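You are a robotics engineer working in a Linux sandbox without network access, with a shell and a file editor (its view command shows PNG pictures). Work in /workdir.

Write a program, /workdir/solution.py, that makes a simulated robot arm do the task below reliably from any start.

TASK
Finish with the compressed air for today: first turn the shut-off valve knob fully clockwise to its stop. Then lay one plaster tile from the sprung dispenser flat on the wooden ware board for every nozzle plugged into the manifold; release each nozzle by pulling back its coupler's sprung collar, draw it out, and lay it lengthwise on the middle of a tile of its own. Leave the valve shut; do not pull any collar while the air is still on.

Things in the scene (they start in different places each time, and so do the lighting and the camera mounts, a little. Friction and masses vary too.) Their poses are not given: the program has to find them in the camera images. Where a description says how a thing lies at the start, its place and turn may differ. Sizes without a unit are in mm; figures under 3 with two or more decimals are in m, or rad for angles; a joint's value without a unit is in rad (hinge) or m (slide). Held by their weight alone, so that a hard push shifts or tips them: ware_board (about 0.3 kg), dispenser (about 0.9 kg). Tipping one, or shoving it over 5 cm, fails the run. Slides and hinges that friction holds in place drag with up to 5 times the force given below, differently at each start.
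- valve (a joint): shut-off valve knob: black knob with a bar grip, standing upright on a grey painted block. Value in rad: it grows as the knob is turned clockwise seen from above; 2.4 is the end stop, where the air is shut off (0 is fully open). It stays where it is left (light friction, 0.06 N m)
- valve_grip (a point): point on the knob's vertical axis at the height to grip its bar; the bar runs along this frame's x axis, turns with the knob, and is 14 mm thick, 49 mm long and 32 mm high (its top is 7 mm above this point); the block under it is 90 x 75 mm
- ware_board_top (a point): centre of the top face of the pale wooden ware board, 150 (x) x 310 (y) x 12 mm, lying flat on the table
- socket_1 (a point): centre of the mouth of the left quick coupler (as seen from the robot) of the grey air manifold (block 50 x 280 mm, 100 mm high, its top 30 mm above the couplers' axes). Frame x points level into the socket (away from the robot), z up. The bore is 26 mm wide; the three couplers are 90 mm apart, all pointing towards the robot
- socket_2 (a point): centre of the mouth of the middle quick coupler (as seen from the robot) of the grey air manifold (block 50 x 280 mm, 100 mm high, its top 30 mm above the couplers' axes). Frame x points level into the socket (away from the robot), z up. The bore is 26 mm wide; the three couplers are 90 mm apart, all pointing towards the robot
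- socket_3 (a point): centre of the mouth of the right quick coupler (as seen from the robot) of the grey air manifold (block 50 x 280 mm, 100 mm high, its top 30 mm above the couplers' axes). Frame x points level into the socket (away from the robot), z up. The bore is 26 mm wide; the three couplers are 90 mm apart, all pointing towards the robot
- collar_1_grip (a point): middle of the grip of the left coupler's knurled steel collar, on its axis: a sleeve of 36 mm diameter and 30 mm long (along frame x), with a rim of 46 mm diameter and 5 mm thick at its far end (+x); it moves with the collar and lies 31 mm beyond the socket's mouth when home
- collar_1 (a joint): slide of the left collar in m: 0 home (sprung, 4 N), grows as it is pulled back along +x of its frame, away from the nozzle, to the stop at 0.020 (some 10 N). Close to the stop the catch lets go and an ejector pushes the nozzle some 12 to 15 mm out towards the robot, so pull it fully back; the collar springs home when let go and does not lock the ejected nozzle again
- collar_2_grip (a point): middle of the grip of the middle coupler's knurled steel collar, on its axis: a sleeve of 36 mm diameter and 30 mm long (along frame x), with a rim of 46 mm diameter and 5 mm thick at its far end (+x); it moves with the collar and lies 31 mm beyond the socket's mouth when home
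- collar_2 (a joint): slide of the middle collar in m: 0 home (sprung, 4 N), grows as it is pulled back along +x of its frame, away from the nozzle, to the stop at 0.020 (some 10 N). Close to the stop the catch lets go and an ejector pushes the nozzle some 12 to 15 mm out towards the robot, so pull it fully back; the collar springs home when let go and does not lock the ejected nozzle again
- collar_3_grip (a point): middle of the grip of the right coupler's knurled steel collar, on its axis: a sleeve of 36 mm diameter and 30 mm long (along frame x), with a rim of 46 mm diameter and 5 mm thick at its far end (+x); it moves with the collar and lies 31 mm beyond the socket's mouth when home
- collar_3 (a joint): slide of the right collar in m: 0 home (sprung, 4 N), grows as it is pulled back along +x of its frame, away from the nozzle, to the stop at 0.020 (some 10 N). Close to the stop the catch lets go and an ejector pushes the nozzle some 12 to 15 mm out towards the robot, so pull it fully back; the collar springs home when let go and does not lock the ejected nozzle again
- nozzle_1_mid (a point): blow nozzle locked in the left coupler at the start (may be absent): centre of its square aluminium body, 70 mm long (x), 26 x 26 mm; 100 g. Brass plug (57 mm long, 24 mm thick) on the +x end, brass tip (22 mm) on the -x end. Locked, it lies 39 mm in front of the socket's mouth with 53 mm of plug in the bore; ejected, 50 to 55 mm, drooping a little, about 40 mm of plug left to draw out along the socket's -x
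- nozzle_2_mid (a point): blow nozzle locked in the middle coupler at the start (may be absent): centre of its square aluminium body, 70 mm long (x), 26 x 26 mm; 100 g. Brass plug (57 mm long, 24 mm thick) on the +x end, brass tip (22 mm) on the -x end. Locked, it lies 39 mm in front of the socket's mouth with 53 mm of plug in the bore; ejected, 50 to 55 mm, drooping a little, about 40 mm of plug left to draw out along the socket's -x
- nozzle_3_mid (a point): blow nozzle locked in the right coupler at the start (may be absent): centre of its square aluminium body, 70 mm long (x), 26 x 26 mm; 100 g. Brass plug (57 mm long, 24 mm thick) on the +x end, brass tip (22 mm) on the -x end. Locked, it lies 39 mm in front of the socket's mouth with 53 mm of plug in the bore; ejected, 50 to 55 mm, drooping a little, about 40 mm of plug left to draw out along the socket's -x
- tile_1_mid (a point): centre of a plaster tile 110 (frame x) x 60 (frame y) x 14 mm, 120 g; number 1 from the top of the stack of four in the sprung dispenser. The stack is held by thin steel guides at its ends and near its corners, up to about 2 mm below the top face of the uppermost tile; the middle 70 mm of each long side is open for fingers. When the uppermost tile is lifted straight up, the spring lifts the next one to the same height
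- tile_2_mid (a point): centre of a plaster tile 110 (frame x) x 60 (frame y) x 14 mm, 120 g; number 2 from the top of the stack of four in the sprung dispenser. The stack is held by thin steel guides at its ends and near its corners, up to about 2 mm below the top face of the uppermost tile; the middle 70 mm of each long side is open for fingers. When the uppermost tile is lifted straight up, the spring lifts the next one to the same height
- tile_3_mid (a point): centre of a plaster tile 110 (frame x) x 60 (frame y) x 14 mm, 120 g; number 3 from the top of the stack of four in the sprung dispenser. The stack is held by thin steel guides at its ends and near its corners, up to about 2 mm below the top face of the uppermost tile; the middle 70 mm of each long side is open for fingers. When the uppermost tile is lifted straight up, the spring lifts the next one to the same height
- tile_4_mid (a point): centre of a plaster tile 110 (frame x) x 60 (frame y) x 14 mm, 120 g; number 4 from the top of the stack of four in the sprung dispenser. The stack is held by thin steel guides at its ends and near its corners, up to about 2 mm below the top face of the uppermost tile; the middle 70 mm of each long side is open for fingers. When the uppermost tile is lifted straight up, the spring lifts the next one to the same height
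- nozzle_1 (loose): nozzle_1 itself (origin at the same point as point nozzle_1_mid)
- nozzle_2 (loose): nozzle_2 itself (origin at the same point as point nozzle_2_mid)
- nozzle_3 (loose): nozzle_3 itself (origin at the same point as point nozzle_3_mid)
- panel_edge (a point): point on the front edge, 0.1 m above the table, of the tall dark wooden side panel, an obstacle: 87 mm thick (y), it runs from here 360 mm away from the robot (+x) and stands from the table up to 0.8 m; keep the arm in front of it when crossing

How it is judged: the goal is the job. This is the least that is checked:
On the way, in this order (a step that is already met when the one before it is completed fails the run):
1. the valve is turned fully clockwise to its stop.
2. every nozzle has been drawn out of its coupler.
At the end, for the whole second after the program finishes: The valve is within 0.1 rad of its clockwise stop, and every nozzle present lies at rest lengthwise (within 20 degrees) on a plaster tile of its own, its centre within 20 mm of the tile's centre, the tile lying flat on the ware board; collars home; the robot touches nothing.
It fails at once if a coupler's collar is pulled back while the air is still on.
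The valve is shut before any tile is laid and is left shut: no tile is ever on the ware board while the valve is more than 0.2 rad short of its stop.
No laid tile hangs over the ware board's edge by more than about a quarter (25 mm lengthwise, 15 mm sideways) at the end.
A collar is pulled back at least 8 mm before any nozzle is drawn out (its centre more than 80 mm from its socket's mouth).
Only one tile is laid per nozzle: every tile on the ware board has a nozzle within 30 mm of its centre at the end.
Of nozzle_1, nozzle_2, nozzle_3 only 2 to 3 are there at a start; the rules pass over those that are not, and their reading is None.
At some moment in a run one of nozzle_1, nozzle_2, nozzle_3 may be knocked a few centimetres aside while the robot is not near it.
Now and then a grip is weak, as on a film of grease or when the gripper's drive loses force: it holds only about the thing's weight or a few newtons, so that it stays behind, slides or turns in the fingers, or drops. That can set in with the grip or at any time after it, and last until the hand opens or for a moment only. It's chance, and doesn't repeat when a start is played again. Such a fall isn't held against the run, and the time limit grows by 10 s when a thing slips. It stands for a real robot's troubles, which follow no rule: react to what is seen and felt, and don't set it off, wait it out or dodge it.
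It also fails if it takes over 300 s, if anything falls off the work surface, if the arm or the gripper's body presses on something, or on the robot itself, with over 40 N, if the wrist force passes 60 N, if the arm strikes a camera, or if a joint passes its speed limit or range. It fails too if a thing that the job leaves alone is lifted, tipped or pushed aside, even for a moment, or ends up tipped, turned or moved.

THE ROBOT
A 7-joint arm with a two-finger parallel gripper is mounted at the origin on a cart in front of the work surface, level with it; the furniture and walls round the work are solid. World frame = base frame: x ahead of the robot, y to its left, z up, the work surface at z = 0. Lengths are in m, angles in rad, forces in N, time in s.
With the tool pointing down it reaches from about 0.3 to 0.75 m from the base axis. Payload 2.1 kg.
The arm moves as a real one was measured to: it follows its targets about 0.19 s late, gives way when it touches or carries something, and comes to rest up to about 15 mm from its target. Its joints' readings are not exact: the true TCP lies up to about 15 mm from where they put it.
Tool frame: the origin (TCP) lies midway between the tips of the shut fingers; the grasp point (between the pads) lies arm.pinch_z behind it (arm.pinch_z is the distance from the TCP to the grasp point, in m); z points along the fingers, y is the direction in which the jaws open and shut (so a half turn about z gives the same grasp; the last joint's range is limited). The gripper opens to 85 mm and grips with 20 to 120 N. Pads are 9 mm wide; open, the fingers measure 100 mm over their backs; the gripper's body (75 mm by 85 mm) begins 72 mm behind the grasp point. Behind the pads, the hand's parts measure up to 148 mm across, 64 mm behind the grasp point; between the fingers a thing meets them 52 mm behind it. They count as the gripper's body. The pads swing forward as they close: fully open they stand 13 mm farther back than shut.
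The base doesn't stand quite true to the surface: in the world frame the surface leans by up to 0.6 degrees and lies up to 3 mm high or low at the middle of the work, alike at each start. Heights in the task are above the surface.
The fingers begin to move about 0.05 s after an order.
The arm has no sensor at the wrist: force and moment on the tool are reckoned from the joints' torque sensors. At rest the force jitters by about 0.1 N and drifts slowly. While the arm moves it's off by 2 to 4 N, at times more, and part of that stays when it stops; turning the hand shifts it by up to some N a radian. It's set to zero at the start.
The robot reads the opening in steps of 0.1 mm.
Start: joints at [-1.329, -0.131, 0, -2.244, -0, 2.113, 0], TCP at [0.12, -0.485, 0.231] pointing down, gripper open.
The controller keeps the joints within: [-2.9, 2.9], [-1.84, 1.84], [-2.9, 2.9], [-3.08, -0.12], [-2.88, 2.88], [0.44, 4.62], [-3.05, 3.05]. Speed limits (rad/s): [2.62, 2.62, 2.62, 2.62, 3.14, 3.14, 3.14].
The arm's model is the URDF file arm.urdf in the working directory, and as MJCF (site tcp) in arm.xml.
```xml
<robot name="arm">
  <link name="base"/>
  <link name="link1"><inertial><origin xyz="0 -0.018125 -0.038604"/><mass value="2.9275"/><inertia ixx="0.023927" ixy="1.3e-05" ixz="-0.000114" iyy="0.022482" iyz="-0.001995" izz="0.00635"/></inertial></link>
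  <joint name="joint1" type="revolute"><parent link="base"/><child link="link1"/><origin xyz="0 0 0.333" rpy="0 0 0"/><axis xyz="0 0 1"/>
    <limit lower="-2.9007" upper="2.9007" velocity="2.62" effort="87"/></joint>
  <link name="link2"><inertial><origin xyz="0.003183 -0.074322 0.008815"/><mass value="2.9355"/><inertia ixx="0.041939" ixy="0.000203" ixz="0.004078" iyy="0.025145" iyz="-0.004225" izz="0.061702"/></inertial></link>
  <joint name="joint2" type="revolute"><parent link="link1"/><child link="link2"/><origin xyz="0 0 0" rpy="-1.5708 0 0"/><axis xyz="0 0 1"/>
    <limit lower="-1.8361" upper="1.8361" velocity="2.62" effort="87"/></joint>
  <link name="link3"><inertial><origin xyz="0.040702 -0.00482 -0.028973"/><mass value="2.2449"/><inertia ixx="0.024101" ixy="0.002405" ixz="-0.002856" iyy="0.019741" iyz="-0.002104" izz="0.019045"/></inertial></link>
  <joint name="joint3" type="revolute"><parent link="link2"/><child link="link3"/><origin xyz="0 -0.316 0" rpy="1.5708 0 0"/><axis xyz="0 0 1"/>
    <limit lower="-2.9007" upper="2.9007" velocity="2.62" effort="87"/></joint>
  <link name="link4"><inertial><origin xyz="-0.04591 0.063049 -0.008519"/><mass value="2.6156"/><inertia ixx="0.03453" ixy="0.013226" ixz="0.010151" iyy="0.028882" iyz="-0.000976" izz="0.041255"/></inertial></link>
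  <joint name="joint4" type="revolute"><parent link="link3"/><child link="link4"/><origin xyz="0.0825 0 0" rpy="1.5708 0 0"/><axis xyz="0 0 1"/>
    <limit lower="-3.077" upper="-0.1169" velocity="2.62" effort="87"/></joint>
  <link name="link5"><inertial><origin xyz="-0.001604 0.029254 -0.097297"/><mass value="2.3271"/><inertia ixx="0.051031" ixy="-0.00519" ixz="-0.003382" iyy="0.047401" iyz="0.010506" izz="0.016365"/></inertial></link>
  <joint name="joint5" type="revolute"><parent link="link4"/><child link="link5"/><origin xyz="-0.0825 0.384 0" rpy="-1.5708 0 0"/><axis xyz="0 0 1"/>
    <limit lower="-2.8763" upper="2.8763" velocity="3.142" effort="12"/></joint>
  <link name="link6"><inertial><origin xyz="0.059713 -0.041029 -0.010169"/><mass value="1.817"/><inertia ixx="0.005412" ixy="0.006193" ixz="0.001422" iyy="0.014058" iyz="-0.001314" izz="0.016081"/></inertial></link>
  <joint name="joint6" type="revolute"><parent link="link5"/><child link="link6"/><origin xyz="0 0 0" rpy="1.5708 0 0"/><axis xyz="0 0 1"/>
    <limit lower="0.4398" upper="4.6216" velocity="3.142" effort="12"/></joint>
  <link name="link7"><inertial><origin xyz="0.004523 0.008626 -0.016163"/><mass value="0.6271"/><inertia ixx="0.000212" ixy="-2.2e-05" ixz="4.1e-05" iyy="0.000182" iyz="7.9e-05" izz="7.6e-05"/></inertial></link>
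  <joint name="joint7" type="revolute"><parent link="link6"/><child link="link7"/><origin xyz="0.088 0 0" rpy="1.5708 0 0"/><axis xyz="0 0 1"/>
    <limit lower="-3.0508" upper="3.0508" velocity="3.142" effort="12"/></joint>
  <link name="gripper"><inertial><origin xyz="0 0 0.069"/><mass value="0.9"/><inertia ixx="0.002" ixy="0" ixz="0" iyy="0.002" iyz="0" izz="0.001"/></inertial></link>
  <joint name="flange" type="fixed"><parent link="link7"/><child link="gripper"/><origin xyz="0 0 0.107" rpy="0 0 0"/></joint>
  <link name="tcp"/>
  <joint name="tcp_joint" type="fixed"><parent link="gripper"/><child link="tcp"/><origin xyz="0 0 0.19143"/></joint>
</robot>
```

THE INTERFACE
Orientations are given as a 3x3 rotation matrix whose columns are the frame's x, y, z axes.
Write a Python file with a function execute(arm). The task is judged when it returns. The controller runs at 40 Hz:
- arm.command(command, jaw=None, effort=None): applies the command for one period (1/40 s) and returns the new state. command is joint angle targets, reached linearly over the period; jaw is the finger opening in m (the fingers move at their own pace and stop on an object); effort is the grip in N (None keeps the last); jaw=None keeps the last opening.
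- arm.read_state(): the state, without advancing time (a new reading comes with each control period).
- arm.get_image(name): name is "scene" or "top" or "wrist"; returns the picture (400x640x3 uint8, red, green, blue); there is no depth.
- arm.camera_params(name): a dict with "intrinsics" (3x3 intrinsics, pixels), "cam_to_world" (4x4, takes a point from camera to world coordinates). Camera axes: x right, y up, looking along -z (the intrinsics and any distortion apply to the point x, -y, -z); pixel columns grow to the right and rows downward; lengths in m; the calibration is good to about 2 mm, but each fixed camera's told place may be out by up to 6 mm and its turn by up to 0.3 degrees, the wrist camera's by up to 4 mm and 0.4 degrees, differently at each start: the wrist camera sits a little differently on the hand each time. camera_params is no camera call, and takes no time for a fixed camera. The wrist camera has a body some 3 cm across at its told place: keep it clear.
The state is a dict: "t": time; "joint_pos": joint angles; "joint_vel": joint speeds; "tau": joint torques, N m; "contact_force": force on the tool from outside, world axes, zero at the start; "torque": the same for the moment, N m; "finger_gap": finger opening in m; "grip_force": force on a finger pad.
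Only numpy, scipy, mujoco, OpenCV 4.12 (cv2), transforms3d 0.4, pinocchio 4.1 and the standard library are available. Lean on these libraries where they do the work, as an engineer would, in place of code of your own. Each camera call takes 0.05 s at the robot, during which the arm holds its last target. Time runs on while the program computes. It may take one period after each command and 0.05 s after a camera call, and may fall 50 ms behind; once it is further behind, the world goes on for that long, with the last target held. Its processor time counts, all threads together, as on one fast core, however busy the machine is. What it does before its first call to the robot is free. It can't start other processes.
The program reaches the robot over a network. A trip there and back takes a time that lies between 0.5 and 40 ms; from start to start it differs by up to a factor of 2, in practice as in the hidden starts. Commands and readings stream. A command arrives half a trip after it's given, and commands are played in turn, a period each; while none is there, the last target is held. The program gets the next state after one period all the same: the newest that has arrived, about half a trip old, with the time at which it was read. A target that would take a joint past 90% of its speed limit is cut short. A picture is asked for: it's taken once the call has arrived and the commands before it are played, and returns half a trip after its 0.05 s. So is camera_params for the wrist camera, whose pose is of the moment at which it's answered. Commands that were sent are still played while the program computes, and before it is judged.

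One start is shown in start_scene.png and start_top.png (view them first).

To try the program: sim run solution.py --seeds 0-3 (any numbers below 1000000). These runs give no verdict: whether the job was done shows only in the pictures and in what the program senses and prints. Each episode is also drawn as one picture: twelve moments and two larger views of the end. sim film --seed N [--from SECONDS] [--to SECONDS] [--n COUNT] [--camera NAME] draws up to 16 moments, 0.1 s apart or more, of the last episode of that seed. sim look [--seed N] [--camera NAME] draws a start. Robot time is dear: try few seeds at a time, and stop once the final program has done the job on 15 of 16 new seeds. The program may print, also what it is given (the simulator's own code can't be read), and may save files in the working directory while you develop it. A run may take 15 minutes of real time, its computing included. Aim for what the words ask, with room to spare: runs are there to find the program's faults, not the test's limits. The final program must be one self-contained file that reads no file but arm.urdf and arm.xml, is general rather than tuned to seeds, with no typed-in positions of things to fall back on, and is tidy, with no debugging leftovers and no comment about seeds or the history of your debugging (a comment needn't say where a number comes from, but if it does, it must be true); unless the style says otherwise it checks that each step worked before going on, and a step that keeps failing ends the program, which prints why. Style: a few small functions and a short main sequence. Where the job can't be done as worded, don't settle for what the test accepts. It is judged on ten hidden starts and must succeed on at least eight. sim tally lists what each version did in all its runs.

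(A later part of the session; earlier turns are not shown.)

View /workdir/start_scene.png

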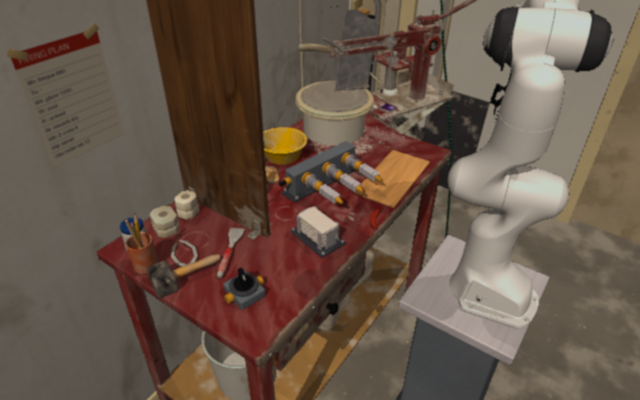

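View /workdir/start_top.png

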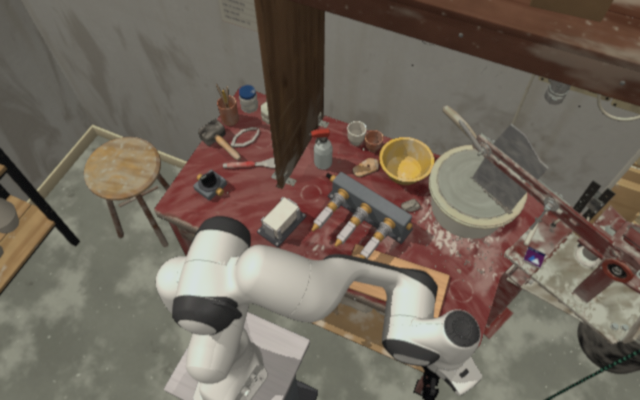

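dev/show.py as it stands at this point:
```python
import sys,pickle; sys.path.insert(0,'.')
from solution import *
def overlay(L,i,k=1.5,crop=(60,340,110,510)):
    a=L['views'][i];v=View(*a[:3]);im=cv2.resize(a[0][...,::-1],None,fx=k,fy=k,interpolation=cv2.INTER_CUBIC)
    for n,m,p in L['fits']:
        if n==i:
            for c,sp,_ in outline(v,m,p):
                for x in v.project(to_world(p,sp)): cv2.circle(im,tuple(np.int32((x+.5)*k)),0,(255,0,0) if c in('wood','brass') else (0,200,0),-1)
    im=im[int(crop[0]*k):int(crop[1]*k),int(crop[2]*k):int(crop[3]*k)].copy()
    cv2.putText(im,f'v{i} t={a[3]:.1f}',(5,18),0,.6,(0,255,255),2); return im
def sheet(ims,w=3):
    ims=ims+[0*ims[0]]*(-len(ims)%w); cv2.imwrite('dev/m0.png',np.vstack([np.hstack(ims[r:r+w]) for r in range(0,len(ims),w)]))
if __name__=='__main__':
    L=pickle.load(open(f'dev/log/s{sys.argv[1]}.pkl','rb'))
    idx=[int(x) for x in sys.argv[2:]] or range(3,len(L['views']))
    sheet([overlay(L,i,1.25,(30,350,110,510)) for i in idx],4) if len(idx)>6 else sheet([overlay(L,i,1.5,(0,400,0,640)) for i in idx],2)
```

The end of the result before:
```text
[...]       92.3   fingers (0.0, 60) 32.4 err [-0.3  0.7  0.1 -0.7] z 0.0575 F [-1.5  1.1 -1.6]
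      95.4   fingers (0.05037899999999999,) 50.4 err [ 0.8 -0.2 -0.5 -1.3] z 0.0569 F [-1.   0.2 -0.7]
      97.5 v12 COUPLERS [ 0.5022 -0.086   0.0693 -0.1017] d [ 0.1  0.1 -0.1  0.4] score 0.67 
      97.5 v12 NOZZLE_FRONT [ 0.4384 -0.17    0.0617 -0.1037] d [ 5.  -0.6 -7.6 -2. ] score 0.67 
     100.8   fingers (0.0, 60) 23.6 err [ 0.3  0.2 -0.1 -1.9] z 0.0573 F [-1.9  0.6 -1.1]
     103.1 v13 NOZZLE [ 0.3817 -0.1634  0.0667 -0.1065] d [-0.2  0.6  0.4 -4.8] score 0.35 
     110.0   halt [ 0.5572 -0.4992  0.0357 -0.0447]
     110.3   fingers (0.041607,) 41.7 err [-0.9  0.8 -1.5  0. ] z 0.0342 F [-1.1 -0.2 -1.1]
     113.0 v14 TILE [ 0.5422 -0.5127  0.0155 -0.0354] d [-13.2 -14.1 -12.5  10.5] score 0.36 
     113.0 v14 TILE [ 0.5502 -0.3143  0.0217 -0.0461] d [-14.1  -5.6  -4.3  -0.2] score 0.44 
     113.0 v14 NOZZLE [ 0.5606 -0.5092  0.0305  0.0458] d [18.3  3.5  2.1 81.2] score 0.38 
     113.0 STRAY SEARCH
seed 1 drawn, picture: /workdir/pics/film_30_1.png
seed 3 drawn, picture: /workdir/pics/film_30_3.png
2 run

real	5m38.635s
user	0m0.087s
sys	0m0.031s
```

```bash
cd /workdir; python dev/show.py 1 3 4 5 7 8 10 11 12 13 14 15 16; sim film --seed 3 --from 108 --to 115.6 --n 6 --camera top; ls dev/log
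```

View /workdir/dev/m0.png

View /workdir/pics/film_30_3.png

```text
picture: /workdir/pics/part_2_3.png
s1.pkl
s2.pkl
```

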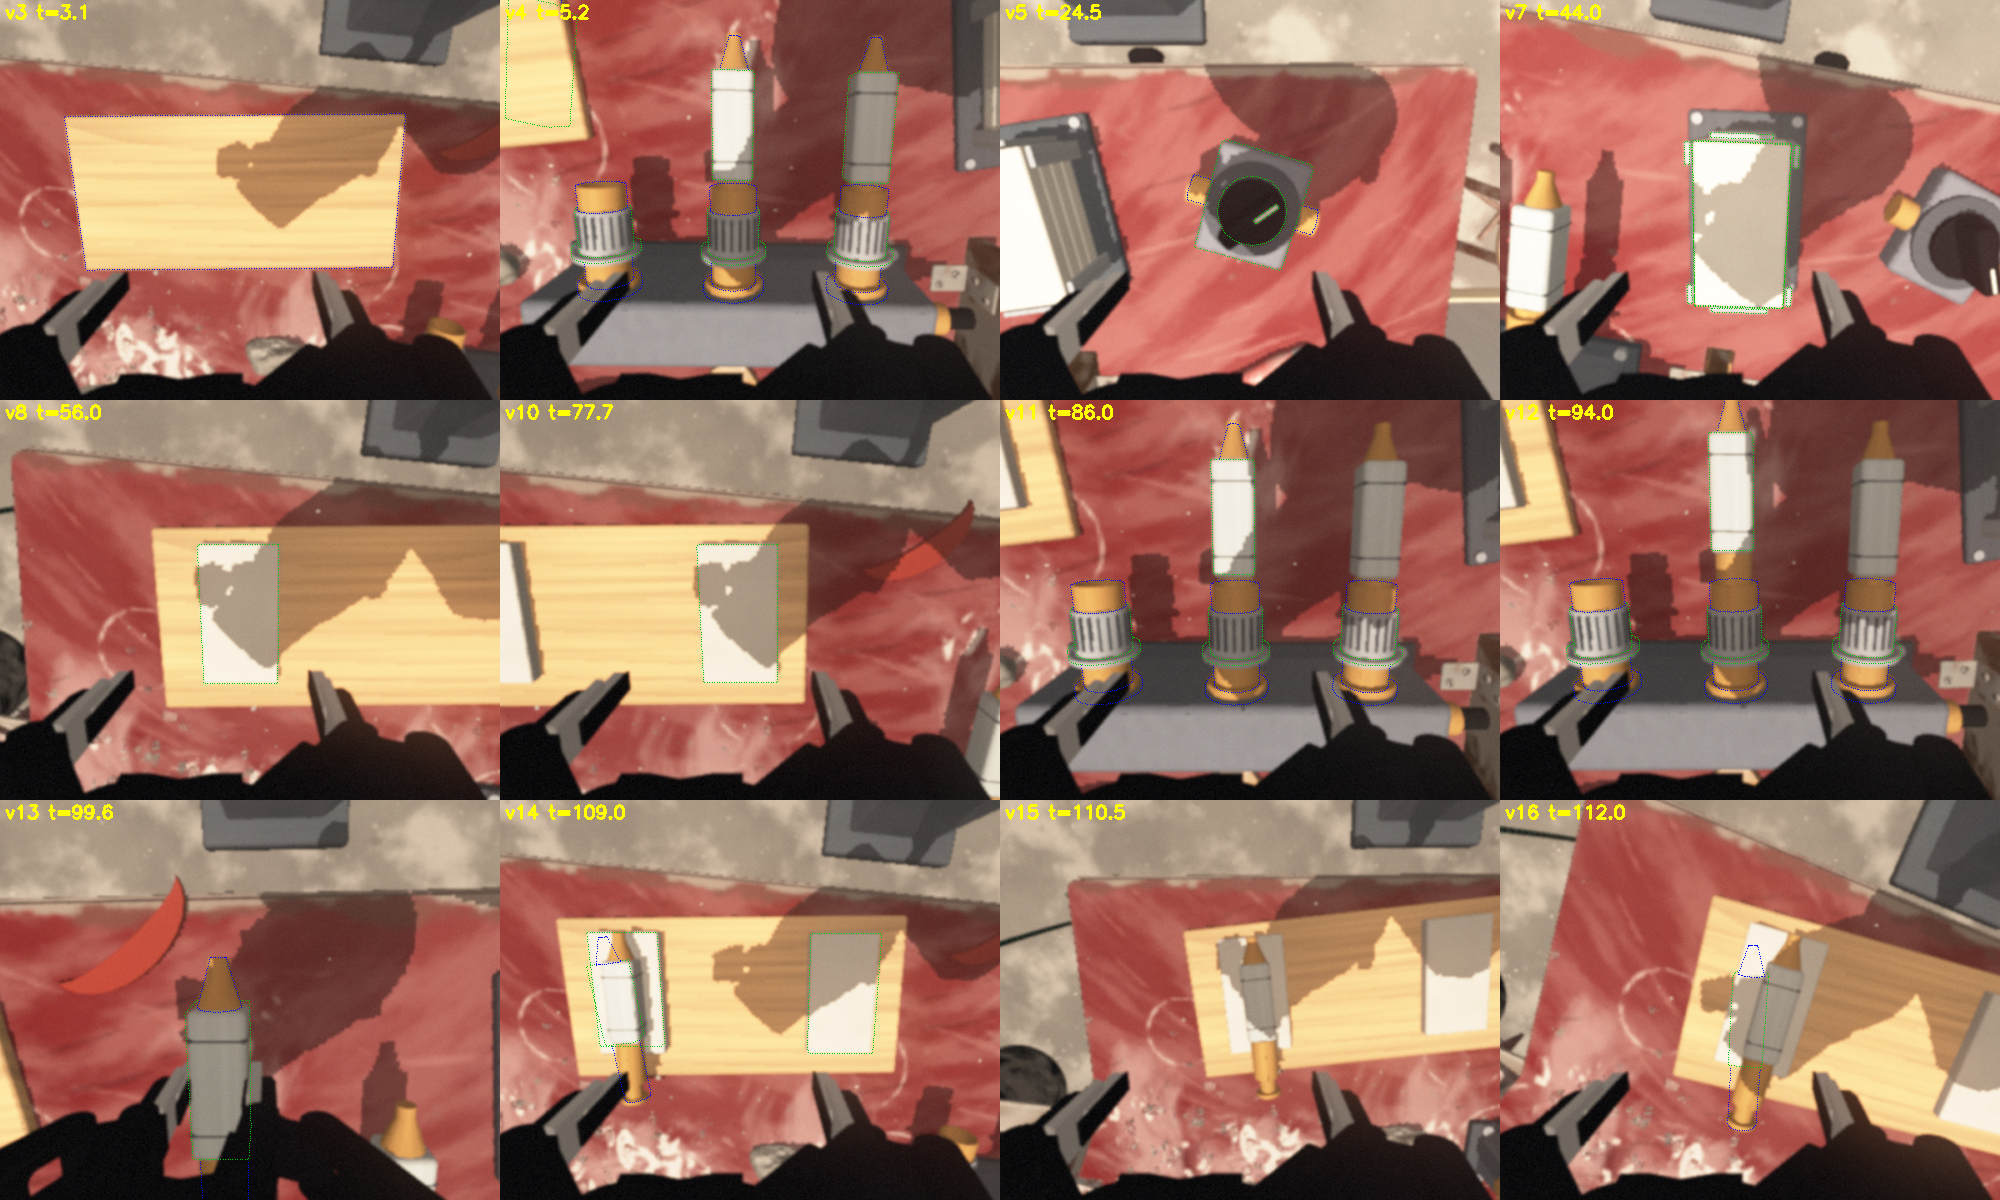

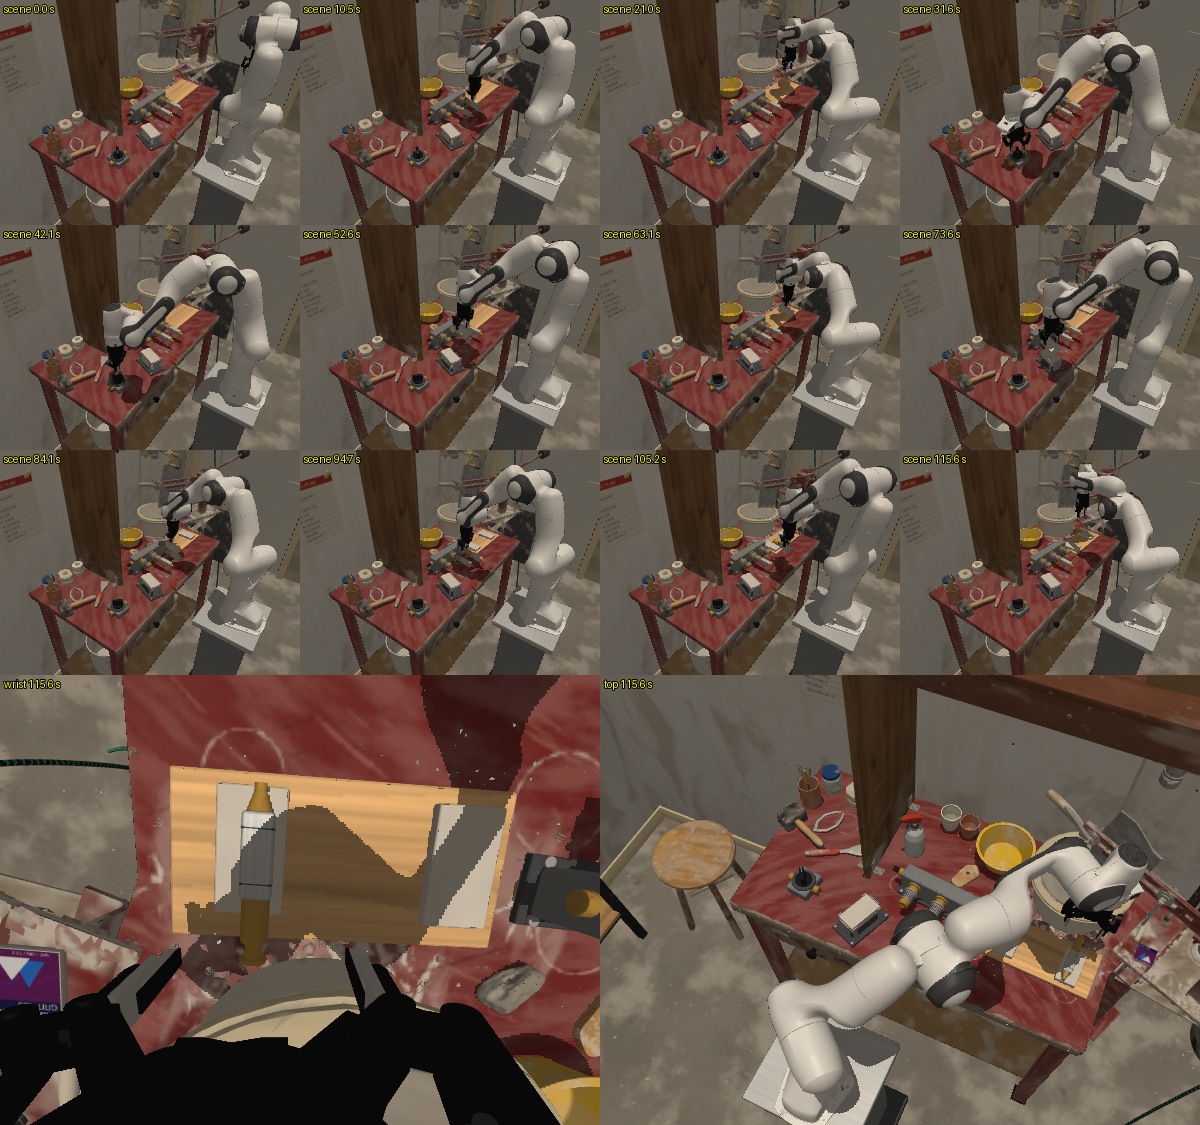

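```bash
cd /workdir; cat > dev/a10.py <<'E'
from show import *
np.set_printoptions(precision=4, suppress=True,linewidth=200)
L=pickle.load(open('dev/log/s1.pkl','rb'))
V=lambda i:View(*L['views'][i][:3])
def fitdims(name,make,d0,cases):
    d=np.array(d0,float);P=[np.array(p,float) for _,p in cases];Vs=[V(i) for i,_ in cases]
    def cost(d):
        c=0
        for k,v in enumerate(Vs):
            m=make(*d);p=refine(v,m,P[k],(.02,.02,1e-5,.3));sp,n,px,st=edges(v,m,p,2.5);r=((v.project(to_world(p,sp))-px)*n).sum(1);c+=np.sum(st*np.log1p((r/.7)**2))/st.sum()
        return c
    from scipy.optimize import minimize
    r=minimize(cost,d,method='Powell',options=dict(xtol=.05,ftol=.01,maxfev=150),bounds=[(x-3,x+3) for x in d]);print(name,r.x,r.fun,cost(d))
fitdims('tile',lambda a,b:[('grey',box((-a,a),(-b,b),(-14,0)))],[55,30],[(8,[.4445,-.4352,.0321,.1]),(10,[.4254,-.2461,.0303,.1])])
fitdims('top',lambda a,b:[('pale',box((-a,a),(-b,b),(0,)))],[55,30],[(7,[.4435,.167,.0743,.15]),(9,[.4435,.167,.0744,.15])])
fitdims('board',lambda a,b:[('wood',box((-a,a),(-b,b),(-12,0)))],[75,155],[(3,[.4405,-.3386,.017,.1])])
fitdims('noz',lambda a,b,t,r0,r1:[('grey',box((-a,a),(-b,b),(-b,b))),('brass',rod(0,(-t,-35),(r0,r1)))],[35,13,57,3.5,10],[(4,[.488,-.053,.0695,-.014]),(4,[.4886,.038,.069,-.014]),(12,[.473,-.053,.067,-.014])])
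ims=[]
for i in (14,15,16):
    v=V(i);r,g,b=cv2.split(cv2.GaussianBlur(v.rgb,(0,0),.7)+8)
    for x in (None,np.log(g/b),np.log(r/g)):
        im=L['views'][i][0][...,::-1] if x is None else cv2.applyColorMap(np.uint8(255*np.clip(x,0,1)),cv2.COLORMAP_TURBO)
        ims.append(cv2.resize(im[100:310,150:460],None,fx=2,fy=2,interpolation=cv2.INTER_CUBIC))
sheet(ims)
E
python dev/a10.py
```

View /workdir/dev/m0.png

```text
tile [53.4641 29.15  ] 0.5875200621015233 2.0008820652587973
top [54.1245 29.6438] 0.41974890522275765 1.6778105514489885
board [ 73.7337 153.1165] 0.08485511026038668 1.0762833131549467
noz [33.8963 12.1816 56.3781  2.6926  9.2569] 0.8462760410685277 3.368645286119728
```

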